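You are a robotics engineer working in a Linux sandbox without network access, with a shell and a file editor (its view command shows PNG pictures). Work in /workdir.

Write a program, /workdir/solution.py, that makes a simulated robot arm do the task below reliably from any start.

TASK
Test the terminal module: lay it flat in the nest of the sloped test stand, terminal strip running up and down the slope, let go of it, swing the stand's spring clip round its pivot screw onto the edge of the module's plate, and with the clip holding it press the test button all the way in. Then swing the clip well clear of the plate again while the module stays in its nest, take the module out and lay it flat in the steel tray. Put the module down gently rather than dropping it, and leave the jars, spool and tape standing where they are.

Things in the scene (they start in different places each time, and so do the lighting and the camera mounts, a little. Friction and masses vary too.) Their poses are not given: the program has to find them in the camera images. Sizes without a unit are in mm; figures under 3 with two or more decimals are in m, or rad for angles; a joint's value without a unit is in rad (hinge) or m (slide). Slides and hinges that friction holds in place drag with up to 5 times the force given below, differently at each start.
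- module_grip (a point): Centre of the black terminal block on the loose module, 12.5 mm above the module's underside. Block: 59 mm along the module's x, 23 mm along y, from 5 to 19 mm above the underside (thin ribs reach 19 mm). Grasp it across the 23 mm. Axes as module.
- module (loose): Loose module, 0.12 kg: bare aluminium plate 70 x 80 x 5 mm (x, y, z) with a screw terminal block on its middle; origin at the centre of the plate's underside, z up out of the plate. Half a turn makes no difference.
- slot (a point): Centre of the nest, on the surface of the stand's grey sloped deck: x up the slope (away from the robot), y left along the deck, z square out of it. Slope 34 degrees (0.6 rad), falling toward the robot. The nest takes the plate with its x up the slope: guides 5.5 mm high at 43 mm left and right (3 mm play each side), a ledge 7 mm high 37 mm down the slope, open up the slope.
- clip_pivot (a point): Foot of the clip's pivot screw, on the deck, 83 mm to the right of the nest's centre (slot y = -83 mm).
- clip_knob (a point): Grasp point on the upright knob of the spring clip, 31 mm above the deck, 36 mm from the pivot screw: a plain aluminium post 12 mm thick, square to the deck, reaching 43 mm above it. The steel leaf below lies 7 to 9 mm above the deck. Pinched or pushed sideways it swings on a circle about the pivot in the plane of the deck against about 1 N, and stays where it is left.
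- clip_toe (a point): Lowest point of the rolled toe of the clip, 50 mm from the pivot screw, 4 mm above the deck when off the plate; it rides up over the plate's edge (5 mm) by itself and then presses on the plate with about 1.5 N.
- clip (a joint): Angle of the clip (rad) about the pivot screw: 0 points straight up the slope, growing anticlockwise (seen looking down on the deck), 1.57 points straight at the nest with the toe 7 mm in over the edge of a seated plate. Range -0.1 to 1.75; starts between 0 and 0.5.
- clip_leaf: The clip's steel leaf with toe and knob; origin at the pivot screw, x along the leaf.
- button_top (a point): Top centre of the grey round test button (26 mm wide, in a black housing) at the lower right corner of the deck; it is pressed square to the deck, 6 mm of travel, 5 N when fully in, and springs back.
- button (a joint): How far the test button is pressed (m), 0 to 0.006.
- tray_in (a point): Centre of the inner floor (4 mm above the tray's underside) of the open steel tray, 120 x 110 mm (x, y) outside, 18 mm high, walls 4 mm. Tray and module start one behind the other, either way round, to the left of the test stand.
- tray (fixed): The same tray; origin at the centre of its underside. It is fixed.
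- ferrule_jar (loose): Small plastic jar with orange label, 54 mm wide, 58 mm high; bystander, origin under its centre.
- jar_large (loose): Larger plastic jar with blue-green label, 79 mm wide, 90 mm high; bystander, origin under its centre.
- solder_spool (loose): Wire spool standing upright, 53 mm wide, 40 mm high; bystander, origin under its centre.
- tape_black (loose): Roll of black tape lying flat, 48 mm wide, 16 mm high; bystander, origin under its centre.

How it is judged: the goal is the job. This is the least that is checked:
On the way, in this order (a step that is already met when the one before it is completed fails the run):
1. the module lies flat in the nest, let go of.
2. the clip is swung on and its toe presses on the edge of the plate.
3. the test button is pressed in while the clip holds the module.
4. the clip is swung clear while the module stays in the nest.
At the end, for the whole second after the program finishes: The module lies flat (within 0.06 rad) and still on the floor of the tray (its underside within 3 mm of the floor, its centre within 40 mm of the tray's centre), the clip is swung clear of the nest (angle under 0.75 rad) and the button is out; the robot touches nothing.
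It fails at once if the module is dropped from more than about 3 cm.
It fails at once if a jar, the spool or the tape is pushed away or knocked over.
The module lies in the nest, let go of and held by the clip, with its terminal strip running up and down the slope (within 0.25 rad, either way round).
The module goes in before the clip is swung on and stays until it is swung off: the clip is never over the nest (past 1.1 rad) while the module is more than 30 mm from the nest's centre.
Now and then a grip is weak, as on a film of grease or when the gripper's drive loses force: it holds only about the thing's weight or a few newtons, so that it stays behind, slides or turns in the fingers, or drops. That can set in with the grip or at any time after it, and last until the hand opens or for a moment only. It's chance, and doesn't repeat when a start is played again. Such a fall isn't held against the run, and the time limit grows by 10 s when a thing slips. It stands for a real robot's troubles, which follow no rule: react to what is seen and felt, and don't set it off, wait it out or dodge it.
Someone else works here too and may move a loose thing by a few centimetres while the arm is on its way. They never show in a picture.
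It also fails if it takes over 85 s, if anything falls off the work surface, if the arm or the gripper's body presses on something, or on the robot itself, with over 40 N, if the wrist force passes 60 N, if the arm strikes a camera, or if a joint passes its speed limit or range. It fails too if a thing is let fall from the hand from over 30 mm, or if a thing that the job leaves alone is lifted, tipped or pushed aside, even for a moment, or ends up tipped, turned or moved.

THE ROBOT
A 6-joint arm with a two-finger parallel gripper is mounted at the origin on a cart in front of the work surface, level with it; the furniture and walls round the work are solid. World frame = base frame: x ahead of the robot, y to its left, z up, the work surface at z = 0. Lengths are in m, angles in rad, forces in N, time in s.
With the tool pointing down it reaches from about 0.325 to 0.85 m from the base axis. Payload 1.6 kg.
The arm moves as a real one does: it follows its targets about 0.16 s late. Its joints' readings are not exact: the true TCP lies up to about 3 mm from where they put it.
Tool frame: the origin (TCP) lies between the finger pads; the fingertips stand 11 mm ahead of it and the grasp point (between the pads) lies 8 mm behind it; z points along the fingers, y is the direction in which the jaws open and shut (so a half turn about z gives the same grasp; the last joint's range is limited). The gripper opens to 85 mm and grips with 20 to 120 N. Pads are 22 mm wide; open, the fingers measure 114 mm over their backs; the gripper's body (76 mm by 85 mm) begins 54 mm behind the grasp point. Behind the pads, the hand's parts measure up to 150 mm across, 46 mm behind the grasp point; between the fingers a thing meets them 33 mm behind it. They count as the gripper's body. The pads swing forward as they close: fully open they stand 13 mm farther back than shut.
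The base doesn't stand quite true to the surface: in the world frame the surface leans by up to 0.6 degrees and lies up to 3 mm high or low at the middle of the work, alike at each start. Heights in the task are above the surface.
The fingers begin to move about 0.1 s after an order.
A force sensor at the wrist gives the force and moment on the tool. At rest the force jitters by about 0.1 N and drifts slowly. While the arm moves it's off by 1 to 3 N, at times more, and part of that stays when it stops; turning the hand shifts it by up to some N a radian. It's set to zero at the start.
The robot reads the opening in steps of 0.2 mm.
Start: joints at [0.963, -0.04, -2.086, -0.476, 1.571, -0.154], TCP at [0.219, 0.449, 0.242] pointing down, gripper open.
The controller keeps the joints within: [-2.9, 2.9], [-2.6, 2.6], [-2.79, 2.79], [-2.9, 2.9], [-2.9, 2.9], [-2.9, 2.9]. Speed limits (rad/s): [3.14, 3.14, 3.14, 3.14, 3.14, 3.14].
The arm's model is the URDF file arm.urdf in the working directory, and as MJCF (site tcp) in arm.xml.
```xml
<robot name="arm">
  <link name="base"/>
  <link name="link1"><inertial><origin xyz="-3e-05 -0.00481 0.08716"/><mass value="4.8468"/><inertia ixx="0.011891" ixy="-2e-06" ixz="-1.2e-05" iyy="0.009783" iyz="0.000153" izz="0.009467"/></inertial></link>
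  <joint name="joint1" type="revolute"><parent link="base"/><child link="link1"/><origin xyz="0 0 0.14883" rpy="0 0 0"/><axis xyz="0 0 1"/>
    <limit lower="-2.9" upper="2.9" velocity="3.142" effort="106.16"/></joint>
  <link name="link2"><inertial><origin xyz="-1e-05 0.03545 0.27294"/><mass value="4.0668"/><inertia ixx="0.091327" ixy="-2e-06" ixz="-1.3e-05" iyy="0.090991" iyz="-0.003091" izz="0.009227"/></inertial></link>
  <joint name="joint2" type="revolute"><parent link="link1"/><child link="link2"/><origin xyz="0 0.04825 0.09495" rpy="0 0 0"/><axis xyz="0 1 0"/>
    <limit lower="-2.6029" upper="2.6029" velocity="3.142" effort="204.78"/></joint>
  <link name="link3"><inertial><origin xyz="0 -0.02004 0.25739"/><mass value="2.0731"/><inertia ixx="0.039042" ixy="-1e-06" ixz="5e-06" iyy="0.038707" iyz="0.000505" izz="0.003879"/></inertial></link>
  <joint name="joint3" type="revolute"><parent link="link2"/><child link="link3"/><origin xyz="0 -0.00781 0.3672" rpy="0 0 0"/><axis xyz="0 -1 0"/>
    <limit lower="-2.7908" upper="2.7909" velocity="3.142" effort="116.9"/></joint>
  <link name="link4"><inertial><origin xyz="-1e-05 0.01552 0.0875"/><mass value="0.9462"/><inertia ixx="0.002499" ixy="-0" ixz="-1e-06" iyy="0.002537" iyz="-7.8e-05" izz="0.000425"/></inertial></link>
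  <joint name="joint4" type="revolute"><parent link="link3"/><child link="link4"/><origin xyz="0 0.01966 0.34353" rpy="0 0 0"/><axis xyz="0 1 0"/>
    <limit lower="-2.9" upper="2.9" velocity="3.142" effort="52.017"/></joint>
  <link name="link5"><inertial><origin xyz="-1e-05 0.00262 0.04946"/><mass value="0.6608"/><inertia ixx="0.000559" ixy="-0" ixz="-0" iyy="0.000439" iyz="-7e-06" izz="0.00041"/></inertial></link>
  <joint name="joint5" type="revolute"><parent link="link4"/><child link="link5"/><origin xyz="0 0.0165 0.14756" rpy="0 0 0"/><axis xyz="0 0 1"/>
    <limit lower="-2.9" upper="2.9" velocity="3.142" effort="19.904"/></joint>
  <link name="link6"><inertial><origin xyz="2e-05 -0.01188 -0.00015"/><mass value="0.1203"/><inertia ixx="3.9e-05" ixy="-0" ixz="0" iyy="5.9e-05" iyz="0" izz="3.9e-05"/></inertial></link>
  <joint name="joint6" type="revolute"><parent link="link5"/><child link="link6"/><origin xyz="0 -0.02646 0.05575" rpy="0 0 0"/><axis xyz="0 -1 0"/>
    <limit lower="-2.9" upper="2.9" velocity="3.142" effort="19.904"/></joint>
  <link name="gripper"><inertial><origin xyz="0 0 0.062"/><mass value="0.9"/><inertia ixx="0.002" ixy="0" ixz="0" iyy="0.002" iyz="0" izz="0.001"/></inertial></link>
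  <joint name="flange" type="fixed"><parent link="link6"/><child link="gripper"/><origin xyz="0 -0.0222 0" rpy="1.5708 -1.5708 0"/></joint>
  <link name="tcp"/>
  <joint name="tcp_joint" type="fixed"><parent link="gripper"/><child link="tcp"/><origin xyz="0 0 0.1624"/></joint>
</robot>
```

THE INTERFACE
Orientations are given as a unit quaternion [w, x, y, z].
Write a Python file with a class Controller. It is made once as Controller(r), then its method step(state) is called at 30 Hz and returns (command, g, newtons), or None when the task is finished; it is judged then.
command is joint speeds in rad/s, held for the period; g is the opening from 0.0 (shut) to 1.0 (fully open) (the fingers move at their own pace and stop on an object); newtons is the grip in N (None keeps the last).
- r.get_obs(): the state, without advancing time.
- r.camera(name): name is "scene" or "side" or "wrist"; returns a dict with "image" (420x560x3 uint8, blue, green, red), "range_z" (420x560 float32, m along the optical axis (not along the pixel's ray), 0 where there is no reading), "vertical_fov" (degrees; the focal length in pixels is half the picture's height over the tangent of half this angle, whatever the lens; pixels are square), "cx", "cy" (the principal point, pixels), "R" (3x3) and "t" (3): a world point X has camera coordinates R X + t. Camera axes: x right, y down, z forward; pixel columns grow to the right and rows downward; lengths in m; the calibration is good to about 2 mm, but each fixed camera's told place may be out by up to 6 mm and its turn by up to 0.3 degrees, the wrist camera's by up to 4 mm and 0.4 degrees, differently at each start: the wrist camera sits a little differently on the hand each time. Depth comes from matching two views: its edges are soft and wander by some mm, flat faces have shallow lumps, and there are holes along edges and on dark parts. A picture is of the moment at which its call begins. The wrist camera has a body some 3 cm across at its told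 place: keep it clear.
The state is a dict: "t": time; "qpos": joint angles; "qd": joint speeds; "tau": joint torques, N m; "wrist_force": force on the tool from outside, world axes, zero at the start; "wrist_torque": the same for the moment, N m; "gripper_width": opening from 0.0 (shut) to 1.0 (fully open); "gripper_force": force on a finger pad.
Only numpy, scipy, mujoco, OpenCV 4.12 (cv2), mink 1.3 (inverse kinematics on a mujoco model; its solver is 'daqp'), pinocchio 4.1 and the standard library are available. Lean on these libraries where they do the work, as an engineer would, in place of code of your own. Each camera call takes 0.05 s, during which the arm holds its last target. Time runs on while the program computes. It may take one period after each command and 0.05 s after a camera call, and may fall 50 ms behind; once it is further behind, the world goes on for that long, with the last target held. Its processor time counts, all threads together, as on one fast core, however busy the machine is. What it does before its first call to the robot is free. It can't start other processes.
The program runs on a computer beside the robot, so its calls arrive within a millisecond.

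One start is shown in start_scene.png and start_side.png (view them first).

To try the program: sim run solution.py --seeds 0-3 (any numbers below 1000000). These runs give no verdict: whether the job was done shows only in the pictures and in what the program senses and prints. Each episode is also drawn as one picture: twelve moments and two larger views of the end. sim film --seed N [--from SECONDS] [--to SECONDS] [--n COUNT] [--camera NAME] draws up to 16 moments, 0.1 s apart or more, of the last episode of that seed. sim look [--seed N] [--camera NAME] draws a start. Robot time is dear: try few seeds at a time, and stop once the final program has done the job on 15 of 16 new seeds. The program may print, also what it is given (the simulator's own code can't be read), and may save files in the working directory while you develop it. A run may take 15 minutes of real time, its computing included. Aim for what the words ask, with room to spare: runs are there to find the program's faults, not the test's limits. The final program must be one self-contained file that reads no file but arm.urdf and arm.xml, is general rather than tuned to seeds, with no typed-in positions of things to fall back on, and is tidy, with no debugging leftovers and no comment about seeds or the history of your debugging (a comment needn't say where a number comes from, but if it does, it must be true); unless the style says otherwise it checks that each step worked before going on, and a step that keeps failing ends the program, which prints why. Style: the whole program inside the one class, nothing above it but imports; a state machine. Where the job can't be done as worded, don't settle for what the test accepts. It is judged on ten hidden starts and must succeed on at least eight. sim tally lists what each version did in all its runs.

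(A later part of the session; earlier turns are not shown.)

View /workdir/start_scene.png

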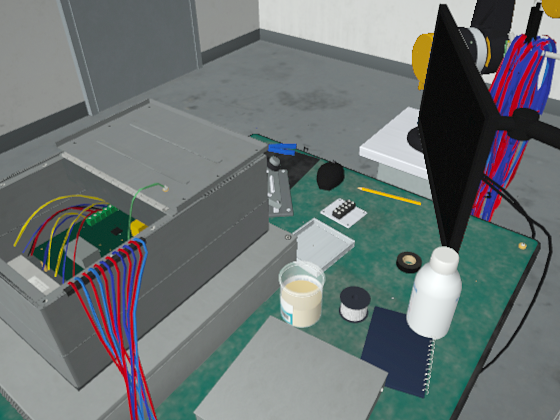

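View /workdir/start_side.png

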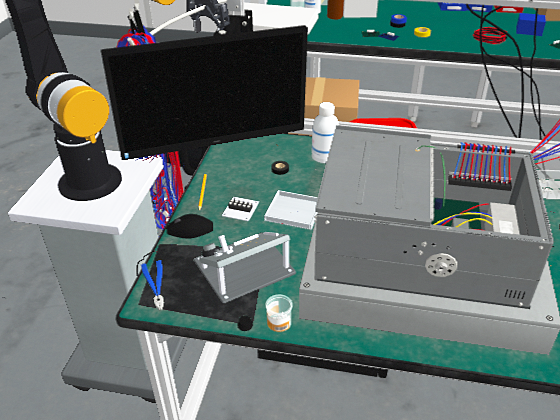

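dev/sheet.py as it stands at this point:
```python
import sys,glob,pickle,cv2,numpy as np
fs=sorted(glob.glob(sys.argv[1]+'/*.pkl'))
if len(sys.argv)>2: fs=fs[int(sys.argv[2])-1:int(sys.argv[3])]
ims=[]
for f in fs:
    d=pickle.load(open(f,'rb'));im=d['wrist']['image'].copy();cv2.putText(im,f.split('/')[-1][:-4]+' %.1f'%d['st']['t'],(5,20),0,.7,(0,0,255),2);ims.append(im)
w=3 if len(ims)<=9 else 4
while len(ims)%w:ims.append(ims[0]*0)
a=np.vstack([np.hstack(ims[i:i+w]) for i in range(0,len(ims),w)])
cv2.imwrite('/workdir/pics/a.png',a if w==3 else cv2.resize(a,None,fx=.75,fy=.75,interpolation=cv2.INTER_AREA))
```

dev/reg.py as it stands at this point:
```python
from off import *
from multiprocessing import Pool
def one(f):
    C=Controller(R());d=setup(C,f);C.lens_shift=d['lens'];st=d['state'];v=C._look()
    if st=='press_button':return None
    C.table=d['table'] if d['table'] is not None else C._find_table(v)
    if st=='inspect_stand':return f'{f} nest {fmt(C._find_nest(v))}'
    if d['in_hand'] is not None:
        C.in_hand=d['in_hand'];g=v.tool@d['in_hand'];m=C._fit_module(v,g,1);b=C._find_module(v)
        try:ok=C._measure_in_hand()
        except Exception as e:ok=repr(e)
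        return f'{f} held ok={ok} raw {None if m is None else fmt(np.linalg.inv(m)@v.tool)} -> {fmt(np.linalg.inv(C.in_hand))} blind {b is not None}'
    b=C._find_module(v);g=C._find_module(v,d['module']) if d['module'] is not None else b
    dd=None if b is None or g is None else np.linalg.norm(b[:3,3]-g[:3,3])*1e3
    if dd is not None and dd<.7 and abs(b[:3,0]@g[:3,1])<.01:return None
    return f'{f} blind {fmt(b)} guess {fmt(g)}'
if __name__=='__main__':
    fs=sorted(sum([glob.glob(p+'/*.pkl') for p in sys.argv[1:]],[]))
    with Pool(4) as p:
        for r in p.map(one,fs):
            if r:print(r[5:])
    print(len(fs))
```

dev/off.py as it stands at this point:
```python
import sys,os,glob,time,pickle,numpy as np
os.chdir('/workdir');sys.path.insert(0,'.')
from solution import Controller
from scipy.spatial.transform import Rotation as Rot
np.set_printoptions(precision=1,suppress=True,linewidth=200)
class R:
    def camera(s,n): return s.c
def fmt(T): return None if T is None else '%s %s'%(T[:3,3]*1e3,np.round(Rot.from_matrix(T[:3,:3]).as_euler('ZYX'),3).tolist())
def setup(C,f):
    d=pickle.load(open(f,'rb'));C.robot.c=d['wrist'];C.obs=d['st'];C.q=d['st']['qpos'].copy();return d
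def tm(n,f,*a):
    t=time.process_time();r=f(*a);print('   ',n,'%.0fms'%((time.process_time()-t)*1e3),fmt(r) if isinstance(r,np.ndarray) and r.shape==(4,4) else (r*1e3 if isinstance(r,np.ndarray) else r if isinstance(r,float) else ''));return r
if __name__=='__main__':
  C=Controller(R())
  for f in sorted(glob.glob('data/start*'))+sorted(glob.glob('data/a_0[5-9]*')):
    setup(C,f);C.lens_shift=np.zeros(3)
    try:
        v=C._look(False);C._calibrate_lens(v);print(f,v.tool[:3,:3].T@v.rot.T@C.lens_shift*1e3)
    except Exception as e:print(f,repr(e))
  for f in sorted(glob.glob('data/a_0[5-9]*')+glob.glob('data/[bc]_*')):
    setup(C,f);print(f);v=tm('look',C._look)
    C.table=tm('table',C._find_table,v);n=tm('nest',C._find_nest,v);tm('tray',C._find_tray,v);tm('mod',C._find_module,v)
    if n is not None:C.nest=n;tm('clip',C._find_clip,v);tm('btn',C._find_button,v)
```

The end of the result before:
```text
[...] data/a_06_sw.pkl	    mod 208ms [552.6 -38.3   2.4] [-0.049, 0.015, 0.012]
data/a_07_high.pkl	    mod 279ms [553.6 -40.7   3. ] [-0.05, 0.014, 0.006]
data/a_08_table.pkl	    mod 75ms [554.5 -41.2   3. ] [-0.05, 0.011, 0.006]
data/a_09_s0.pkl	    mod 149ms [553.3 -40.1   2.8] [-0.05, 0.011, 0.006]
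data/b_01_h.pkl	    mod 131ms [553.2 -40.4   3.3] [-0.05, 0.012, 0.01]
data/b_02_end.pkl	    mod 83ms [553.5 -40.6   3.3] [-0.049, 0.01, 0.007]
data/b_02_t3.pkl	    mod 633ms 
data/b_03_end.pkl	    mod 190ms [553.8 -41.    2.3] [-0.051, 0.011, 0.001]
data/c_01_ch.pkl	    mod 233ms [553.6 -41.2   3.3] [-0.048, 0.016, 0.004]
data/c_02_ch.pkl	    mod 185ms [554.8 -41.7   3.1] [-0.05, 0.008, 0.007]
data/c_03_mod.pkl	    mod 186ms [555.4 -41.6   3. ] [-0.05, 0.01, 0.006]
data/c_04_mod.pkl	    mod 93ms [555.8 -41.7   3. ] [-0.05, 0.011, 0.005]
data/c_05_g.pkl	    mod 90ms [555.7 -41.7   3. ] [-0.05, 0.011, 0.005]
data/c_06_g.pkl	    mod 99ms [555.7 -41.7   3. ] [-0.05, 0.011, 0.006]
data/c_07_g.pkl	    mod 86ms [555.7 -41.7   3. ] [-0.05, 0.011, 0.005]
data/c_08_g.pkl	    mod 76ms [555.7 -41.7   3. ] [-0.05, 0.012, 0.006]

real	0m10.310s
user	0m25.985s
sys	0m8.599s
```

```bash
cd /workdir; cat > dev/go.sh <<'E'
cd /workdir; cat solution.py dev/wrap.txt $2 > dev/logged.py; sim run dev/logged.py --seeds $1 | tee -a dev/all.log | sed 's/(forces smoothed.*limit)//' | cut -c1-200
E
bash dev/go.sh 21-26
```

```text
seed 21: ran (46.6 s, 0.77 s of it while the program computed)
  peaks : {'wrist_N': 18.91, 'joint_speed': 0.38}
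  printed:
    /workdir/data/rwffjvody
    3.4 leave_start [clr 1000 Fmax 5] 
    3.8 survey [clr 1000 Fmax 2] lens [-0.   0.3  0.5] tray [561.5  -4.8   6.8] [0.049, 0.011, -0.003] mod [432.8  12.5   3.2] [-0.259, 0.011, -0.004]
    5.7 inspect_stand [clr 34 Fmax 5] nest [ 515.5 -213.2   67. ] [-0.805, -0.588, -0.01] clip 0.10 btn [-42.4 -84.1  21.8]
    9.3 pick [clr 34 Fmax 6] tool in module [ 3.2  0.  22.9] [0.0, 0.625, 3.142] w 22.1
    11.3 carry [clr 29 Fmax 6] tool in module [ 3.2  0.  22.9] [0.0, 0.625, 3.142] w 22.1
    15.2 lay_down [clr 11 Fmax 12] in goal [2.2 0.3 0.7] [-0.0, -0.004, 0.001]
    15.5 locate [clr 32 Fmax 2] in goal [-1.4 -0.1  0.6] [-0.001, -0.001, 0.001]
         attitude [0.55, -0.0]
    20.9 clip_on [clr 13 Fmax 6] clip 1.50
         attitude [0.65, -0.0]
    28.1 press_button [clr 12 Fmax 19] 
         attitude [0.55, -0.0]
    34.5 clip_off [clr 14 Fmax 14] clip 0.20
    34.9 locate [clr 37 Fmax 1] in goal [ -58.1 -204.2   58.4] [-0.856, -0.595, -0.003]
    38.0 pick [clr 11 Fmax 8] tool in module [-3.8  0.  22.9] [0.0, 0.625, 3.142] w 22.1
    40.0 carry [clr 11 Fmax 7] tool in module [-3.8  0.  22.9] [0.0, 0.625, 3.142] w 22.1
    44.5 lay_down [clr 21 Fmax 9] in goal [-5.9 -0.4  0.5] [0.0, -0.005, -0.001]
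    45.3 s: the module is tested and lies in the tray
    45.3 locate [clr 31 Fmax 3] in goal [-6.  -0.6  0.5] [0.002, -0.002, 0.006]
seed 22: ran (47.51 s, 0.64 s of it while the program computed)
  peaks : {'wrist_N': 19.31, 'joint_speed': 0.38}
  printed:
    /workdir/data/ryzl9nul3
    3.4 leave_start [clr 1000 Fmax 5] 
    3.8 survey [clr 1000 Fmax 3] lens [-0.6 -1.5 -2.1] tray [544.2 -11.7   8.2] [-0.097, 0.008, -0.001] mod [429.3  12.9   4.3] [0.251, 0.008, -0.001]
    5.7 inspect_stand [clr 33 Fmax 4] nest [ 490.  -232.9   67.7] [-0.639, -0.589, -0.002] clip 0.17 btn [-41.9 -83.5  21.6]
    9.4 pick [clr 33 Fmax 7] tool in module [ 3.5  0.  23. ] [0.0, 0.7, 3.142] w 21.9
    11.4 carry [clr 29 Fmax 6] tool in module [ 3.5  0.  23. ] [0.0, 0.7, 3.142] w 21.9
    15.4 lay_down [clr 11 Fmax 15] in goal [2.3 0.2 0.5] [0.001, -0.003, 0.001]
    15.7 locate [clr 32 Fmax 3] in goal [-1.8  0.6  0.6] [0.001, -0.003, 0.001]
         attitude [0.55, -0.0]
    21.1 clip_on [clr 10 Fmax 7] clip 1.48
         attitude [0.75, -0.0]
    28.4 press_button [clr 10 Fmax 19] 
         attitude [0.55, -0.0]
    34.7 clip_off [clr 11 Fmax 20] clip 0.28
    35.0 locate [clr 33 Fmax 1] in goal [ -35.3 -224.2   58.3] [-0.548, -0.605, 0.007]
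    38.1 pick [clr 11 Fmax 11] tool in module [ 3.2  0.  22.9] [0.0, 0.625, 3.142] w 22.1
    40.1 carry [clr 11 Fmax 10] tool in module [ 3.2  0.  22.9] [0.0, 0.625, 3.142] w 22.1
    45.4 lay_down [clr 19 Fmax 10] in goal [-6.7 -0.1 -0.7] [0.001, -0.003, -0.001]
    46.2 s: the module is tested and lies in the tray
    46.2 locate [clr 19 Fmax 2] in goal [-6.7  0.1 -0.6] [0.005, 0.0, 0.006]
seed 23: ran (25.64 s, 1.68 s of it while the program computed)
  peaks : {'wrist_N': 1.55, 'joint_speed': 0.37}; upsets: ['module was moved 27 mm at 6.2 s']
  printed:
    /workdir/data/rbbq4r6sw
    3.4 leave_start [clr 1000 Fmax 7] 
    3.8 survey [clr 1000 Fmax 4] lens [-0.4 -2.1  2.1] tray [433.3   5.5   8.8] [-0.035, 0.016, -0.0] mod [555.7 -15.7   2.5] [-0.189, 0.009, 0.0]
    5.6 inspect_stand [clr 36 Fmax 7] nest [ 510.4 -210.7   67.7] [-0.802, -0.584, -0.007] clip 0.23 btn [-42.1 -83.5  21.9]
    9.8 s, pick: the module is not where it was; going on with locate
    9.8 pick [clr 12 Fmax 10] 
    11.7 locate [clr 16 Fmax 6] in goal [-124.2  196.1    5.6] [0.711, 0.474, 0.373]
    14.6 s, pick: the module is not where it was; going on with locate
    14.6 pick [clr 12 Fmax 6] 
    16.5 locate [clr 16 Fmax 6] in goal [-124.3  196.     5.7] [0.712, 0.478, 0.372]
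    19.4 s, pick: the module is not where it was; going on with locate
    19.4 pick [clr 12 Fmax 6] 
    21.4 locate [clr 16 Fmax 6] in goal [-124.2  196.1    5.7] [0.711, 0.476, 0.374]
    24.2 s, pick: the module is not where it was; giving up
    24.2 pick [clr 12 Fmax 6] 
seed 24: ran (24.92 s, 0.91 s of it while the program computed)
  peaks : {'wrist_N': 43.27, 'joint_speed': 0.37}; upsets: ['module was moved 35 mm at 6.5 s']
  printed:
    /workdir/data/rbtn3becp
    3.4 leave_start [clr 1000 Fmax 5] 
    3.8 survey [clr 1000 Fmax 2] lens [ 2.8  2.7 -1.5] tray [432.7 -10.7   8.3] [-0.005, 0.01, 0.003] mod [557.9   6.6   2.6] [-0.276, 0.008, 0.005]
    5.7 inspect_stand [clr 36 Fmax 4] nest [ 489.2 -221.7   67.6] [-0.685, -0.589, 0.002] clip 0.03 btn [-42.1 -83.9  21.5]
    10.4 pick [clr 14 Fmax 17] tool in module [-5.6  0.  21. ] [0.0, 0.25, 3.142] w 22.1
    11.4 s, carry: the module has slipped from the fingers; going on with locate
    11.4 carry [clr 18 Fmax 14] tool in module [-5.6  0.  21. ] [0.0, 0.25, 3.142] w 13.6
    11.7 locate [clr 19 Fmax 2] in goal [-122.5  189.7    5.8] [0.484, 0.551, 0.242]
    14.4 pick [clr 18 Fmax 16] tool in module [-5.6  0.  21. ] [0.0, 0.25, 3.142] w 22.1
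    15.5 s, carry: the module has slipped from the fingers; going on with locate
    15.5 carry [clr 18 Fmax 43] tool in module [-5.6  0.  21. ] [0.0, 0.25, 3.142] w 15.4
    15.7 locate [clr 20 Fmax 4] in goal [-122.5  189.7    5.9] [0.488, 0.549, 0.243]
    18.4 pick [clr 18 Fmax 13] tool in module [-5.6  0.  21. ] [0.0, 0.25, 3.142] w 22.1
    19.6 s, carry: the module has slipped from the fingers; going on with locate
    19.6 carry [clr 18 Fmax 45] tool in module [-5.6  0.  21. ] [0.0, 0.25, 3.142] w 15.2
    19.8 locate [clr 19 Fmax 4] in goal [-122.6  189.7    5.9] [0.487, 0.55, 0.243]
    22.5 pick [clr 18 Fmax 15] tool in module [-5.6  0.  21. ] [0.0, 0.25, 3.142] w 22.1
    23.6 s, carry: the module has slipped from the fingers; giving up
    23.6 carry [clr 18 Fmax 48] tool in module [-5.6  0.  21. ] [0.0, 0.25, 3.142] w 15.0
seed 25: ran (47.78 s, 0.71 s of it while the program computed)
  peaks : {'wrist_N': 19.09, 'joint_speed': 0.38}
  printed:
    /workdir/data/ri5rxu1lr
    3.4 leave_start [clr 1000 Fmax 5] 
    3.8 survey [clr 1000 Fmax 1] lens [ 2.3 -2.4 -0.6] tray [419.7 -33.7   9.2] [0.115, 0.007, 0.006] mod [546.3 -29.4   3.7] [0.214, -0.0, 0.004]
    5.8 inspect_stand [clr 34 Fmax 4] nest [ 481.  -244.8   67.8] [-0.729, -0.59, 0.003] clip 0.37 btn [-41.4 -83.4  21.6]
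    9.5 pick [clr 13 Fmax 3] tool in module [-12.6   0.   21. ] [0.0, 0.25, 3.142] w 22.1
    11.4 carry [clr 12 Fmax 5] tool in module [-12.6   0.   21. ] [0.0, 0.25, 3.142] w 22.1
    17.5 lay_down [clr 9 Fmax 16] in goal [ 2.5 -0.1  0.4] [0.0, -0.001, -0.001]
    17.8 locate [clr 31 Fmax 2] in goal [-1.9  0.9  0.5] [-0.0, -0.001, 0.002]
         attitude [0.55, -0.0]
    23.0 clip_on [clr 11 Fmax 7] clip 1.47
         attitude [0.75, -0.0]
    30.3 press_button [clr 11 Fmax 20] 
         attitude [0.55, -0.0]
    36.6 clip_off [clr 12 Fmax 16] clip 0.28
    37.0 locate [clr 35 Fmax 1] in goal [  34.8 -214.1   59.7] [-0.843, -0.602, 0.003]
    40.1 pick [clr 10 Fmax 9] tool in module [ 3.5  0.  23. ] [0.0, 0.7, 3.142] w 22.1
    41.9 carry [clr 10 Fmax 8] tool in module [ 3.5  0.  23. ] [0.0, 0.7, 3.142] w 22.1
    45.7 lay_down [clr 46 Fmax 10] in goal [ 0.4 -0.1 -0.8] [0.003, -0.0, -0.0]
    46.5 s: the module is tested and lies in the tray
    46.5 locate [clr 53 Fmax 2] in goal [ 0.5  0.6 -0.7] [0.006, -0.001, 0.008]
seed 26: ran (47.22 s, 0.62 s of it while the program computed)
  peaks : {'wrist_N': 17.59, 'joint_speed': 0.38}
  printed:
    /workdir/data/rg63squj7
    3.4 leave_start [clr 1000 Fmax 5] 
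    3.8 survey [clr 1000 Fmax 1] lens [ 0.7 -3.8 -0.9] tray [553.8 -31.9   6.5] [-0.029, 0.012, 0.006] mod [437.4  -9.7   3.1] [-0.225, 0.008, 0.005]
    5.7 inspect_stand [clr 31 Fmax 3] nest [ 496.7 -229.6   67.1] [-0.63, -0.585, 0.003] clip 0.24 btn [-41.7 -84.3  21.8]
    9.3 pick [clr 31 Fmax 6] tool in module [-3.5  0.  23. ] [0.0, 0.7, 3.142] w 22.1
    11.2 carry [clr 28 Fmax 6] tool in module [-3.5  0.  23. ] [0.0, 0.7, 3.142] w 22.1
    15.1 lay_down [clr 11 Fmax 14] in goal [2.1 0.1 0.5] [0.001, -0.003, 0.001]
    15.4 locate [clr 32 Fmax 2] in goal [-1.7  0.4  0.3] [-0.002, 0.0, 0.001]
         attitude [0.55, -0.0]
    20.7 clip_on [clr 9 Fmax 8] clip 1.48
         attitude [0.75, -0.0]
    27.9 press_button [clr 8 Fmax 18] 
         attitude [0.55, -0.0]
    34.3 clip_off [clr 10 Fmax 15] clip 0.29
    34.6 locate [clr 31 Fmax 1] in goal [ -53.2 -196.9   60.5] [-0.606, -0.6, 0.011]
    37.7 pick [clr 10 Fmax 10] tool in module [ 3.2  0.  22.9] [0.0, 0.625, 3.142] w 22.1
    39.5 carry [clr 10 Fmax 9] tool in module [ 3.2  0.  22.9] [0.0, 0.625, 3.142] w 22.1
    45.1 lay_down [clr 13 Fmax 9] in goal [-6.4 -0.2  0.4] [0.0, -0.002, -0.001]
    45.9 s: the module is tested and lies in the tray
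    45.9 locate [clr 13 Fmax 3] in goal [-6.7  0.   0.3] [-0.005, -0.001, 0.002]
seed 21 drawn, picture: /workdir/pics/film_34_21.png
seed 22 drawn, picture: /workdir/pics/film_34_22.png
seed 23 drawn, picture: /workdir/pics/film_34_23.png
seed 24 drawn, picture: /workdir/pics/film_34_24.png
seed 25 drawn, picture: /workdir/pics/film_34_25.png
seed 26 drawn, picture: /workdir/pics/film_34_26.png
6 run
```

```bash
cd /workdir; rm -f /tmp/s/*; for i in 02 04 05 06 07; do cp data/rbbq4r6sw/${i}_* /tmp/s/a$i.pkl; done; for i in 04 05 06 07; do cp data/rbtn3becp/${i}_* /tmp/s/b$i.pkl; done; python dev/sheet.py /tmp/s; sed 's/tau.*//' data/rbtn3becp/log.txt | awk '($1>9.6 && $1<11.5)||($1>14.8&&$1<15.6)' | awk 'NR%2==0'; grep -E "upsets" dev/all.log; OMP_NUM_THREADS=1 python dev/reg.py data/rbtn3becp data/rbbq4r6sw | head -20; python - <<'E'
import sys;sys.path.insert(0,'dev')
from off import *
for D in('rbtn3becp','rbbq4r6sw'):
  for f in sorted(glob.glob(f'data/{D}/0[4-8]*')):print(f,fmt(pickle.load(open(f,'rb'))['module']))
E
```

View /workdir/pics/a.png

```text
9.66 pick [523.3  -6.3  34.9] [522.8  -6.3  26.9] F [1.3 0.6 0.7] w 42.1 g 0.0 
9.72 pick [523.2  -6.3  31.8] [522.7  -6.3  25.9] F [1.1 0.3 0.3] w 42.1 g 0.0 
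9.79 pick [523.   -6.2  29.1] [522.7  -6.3  25.7] F [0.4 1.  0.2] w 42.1 g 0.0 
9.86 pick [522.9  -6.2  27.4] [522.7  -6.3  25.7] F [ 1.5  1.3 -0.7] w 42.1 g 0.0 
9.93 pick [522.9  -6.2  26.6] [522.7  -6.3  25.7] F [ 1.1  1.3 -0.2] w 42.1 g 0.0 
9.99 pick [523.   -6.2  26.2] [522.7  -6.3  25.7] F [ 1.5  1.6 -0. ] w 42.1 g 0.0 
10.11 pick [523.   -6.2  26. ] [522.8  -6.3  25.9] F [1.3 1.3 0.2] w 42.1 g 0.0 
10.18 pick [523.   -6.2  26. ] [522.8  -6.3  25.9] F [1.4 1.3 0.2] w 42.1 g 0.0 
10.24 pick [523.   -6.2  26. ] [522.8  -6.3  25.9] F [1.2 1.3 0.1] w 33.6 g 0.0 
10.31 pick [523.   -6.2  25.9] [522.8  -6.3  25.9] F [1.1 1.2 0.2] w 23.8 g 0.0 
10.38 pick [523.   -6.7  26. ] [522.8  -6.3  25.9] F [-6.3  2.3 13. ] w 22.1 g 25.2 
10.44 carry [523.   -6.7  26. ] [522.8  -6.3  25.9] F [-6.   1.6 12.1] w 22.1 g 25.2 
10.51 carry [523.   -6.7  26. ] [522.8  -6.3  26. ] F [ 0.4 -0.2  2.9] w 22.1 g 24.3 
10.57 carry [523.   -6.7  26. ] [522.9  -6.3  26.7] F [1.  0.8 0.8] w 22.1 g 24.3 
10.64 carry [523.   -6.7  25.9] [523.1  -6.3  28.4] F [ 1.6  0.8 -0.3] w 22.3 g 19.7 
10.71 carry [523.   -6.7  25.9] [523.4  -6.3  31.6] F [ 2.6  0.7 -0.3] w 22.3 g 16.2 
10.78 carry [522.2  -6.5  26.2] [522.9  -6.4  29.9] F [ 2.8  1.3 -1.6] w 22.3 g 15.6 
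10.84 carry [521.6  -6.2  27.7] [522.2  -6.5  26.2] F [ 1.1  1.2 -1.3] w 22.3 g 14.3 
10.91 carry [521.8  -6.3  28.2] [522.2  -6.5  26.4] F [1.  1.5 0.4] w 22.3 g 13.9 
10.97 carry [522.2  -6.4  28. ] [522.3  -6.5  27.4] F [0.7 1.2 1.2] w 22.3 g 14.1 
11.04 carry [522.4  -6.5  27.8] [522.3  -6.5  29.5] F [0.5 1.6 1.2] w 22.3 g 14.3 
11.11 carry [522.5  -6.5  27.8] [522.3  -6.5  32.5] F [0.6 1.1 0.8] w 22.3 g 14.3 
11.18 carry [522.1  -6.4  28. ] [522.3  -6.5  35.7] F [ 2.1  1.5 -1. ] w 22.3 g 14.0 
11.24 carry [521.5  -6.2  29.6] [522.3  -6.5  38.8] F [ 0.6  1.3 -1.9] w 22.3 g 13.0 
11.31 carry [521.5  -6.1  32.4] [522.3  -6.5  42. ] F [ 0.7  0.4 -2. ] w 21.9 g 15.6 
11.38 carry [521.8  -6.2  35.7] [522.3  -6.5  45.2] F [-0.1  0.1 -0.3] w 19.0 g 11.3 
11.44 locate [522.4  -6.3  39.4] [522.3  -6.5  45.2] F [ 0.7  1.6 -0.9] w 8.3 g 0.0 
14.81 carry [522.5  -6.6  26.3] [522.6  -6.6  26.3] F [ 20.9   0.1 -24.6] w 22.1 g 21.9 
14.88 carry [522.5  -6.6  26.2] [522.6  -6.6  27.2] F [ 10.1   0.7 -11. ] w 22.1 g 23.1 
14.94 carry [522.5  -6.6  26.1] [522.7  -6.6  29.4] F [ 8.1  0.9 -9.9] w 22.1 g 23.1 
15.01 carry [522.5  -6.6  26.1] [522.7  -6.6  32.4] F [  9.2   0.9 -10.4] w 22.1 g 23.1 
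15.07 carry [522.4  -6.6  26.4] [522.7  -6.6  35.6] F [ 25.9  -0.5 -33.7] w 22.1 g 21.2 
15.14 carry [521.4  -6.3  27.1] [522.7  -6.6  38.7] F [ 23.5   2.  -33.9] w 22.1 g 20.8 
15.21 carry [520.   -5.8  28.4] [522.7  -6.6  41.9] F [ 18.8   0.4 -36.7] w 21.9 g 20.9 
15.28 carry [518.5  -5.3  30.1] [522.7  -6.6  45. ] F [ 14.2   1.1 -38.1] w 21.9 g 21.2 
15.34 carry [517.1  -4.9  32. ] [522.7  -6.6  48.2] F [ 11.2   1.6 -41.4] w 21.5 g 20.9 
15.41 carry [516.   -4.5  34.2] [522.7  -6.6  51.3] F [  9.7   0.4 -42.1] w 20.9 g 20.8 
15.47 locate [516.2  -5.4  37.9] [522.7  -6.6  52.8] F [-0.7  3.1 -1.6] w 15.4 g 0.0 
15.54 locate [521.1  -6.3  46. ] [522.7  -6.6  52.8] F [2.3 1.7 2.1] w 4.6 g 0.0 
  peaks (forces smoothed over 0.04 s; joint_speed as a share of its limit): {'wrist_N': 1.55, 'joint_speed': 0.37}; upsets: ['module was moved 27 mm at 6.2 s']
  peaks (forces smoothed over 0.04 s; joint_speed as a share of its limit): {'wrist_N': 43.27, 'joint_speed': 0.37}; upsets: ['module was moved 35 mm at 6.5 s']
rbbq4r6sw/03_inspect_stand.pkl nest [ 510.4 -210.7   67.7] [-0.802, -0.584, -0.007]
rbbq4r6sw/06_pick.pkl blind None guess None
rbbq4r6sw/07_locate.pkl blind None guess None
rbbq4r6sw/10_pick.pkl blind None guess None
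rbbq4r6sw/11_locate.pkl blind None guess None
rbbq4r6sw/14_pick.pkl blind None guess None
rbbq4r6sw/15_locate.pkl blind None guess None
rbbq4r6sw/18_pick.pkl blind None guess None
rbtn3becp/03_inspect_stand.pkl nest [ 489.2 -221.7   67.6] [-0.685, -0.589, 0.002]
33
data/rbtn3becp/04_pick.pkl [557.9   6.6   2.6] [-0.276, 0.008, 0.005]
data/rbtn3becp/05_pick.pkl [527.7  -8.4   4.5] [-0.275, 0.015, -0.02]
data/rbtn3becp/06_pick.pkl [527.7  -8.1   4.6] [-0.277, 0.017, -0.019]
data/rbtn3becp/07_locate.pkl [527.6  -8.3   4.7] [-0.277, 0.016, -0.019]
data/rbtn3becp/08_pick.pkl [527.6  -8.2   4.6] [-0.276, 0.016, -0.019]
data/rbbq4r6sw/04_pick.pkl [555.7 -15.7   2.5] [-0.189, 0.009, 0.0]
data/rbbq4r6sw/05_pick.pkl [579.    1.9   3. ] [-0.187, 0.013, 0.002]
data/rbbq4r6sw/06_pick.pkl [579.1   1.8   3.3] [-0.186, 0.013, 0.001]
data/rbbq4r6sw/07_locate.pkl [579.1   1.8   3.3] [-0.186, 0.013, 0.001]
data/rbbq4r6sw/08_locate.pkl [579.1   1.8   3.3] [-0.186, 0.013, 0.001]
```

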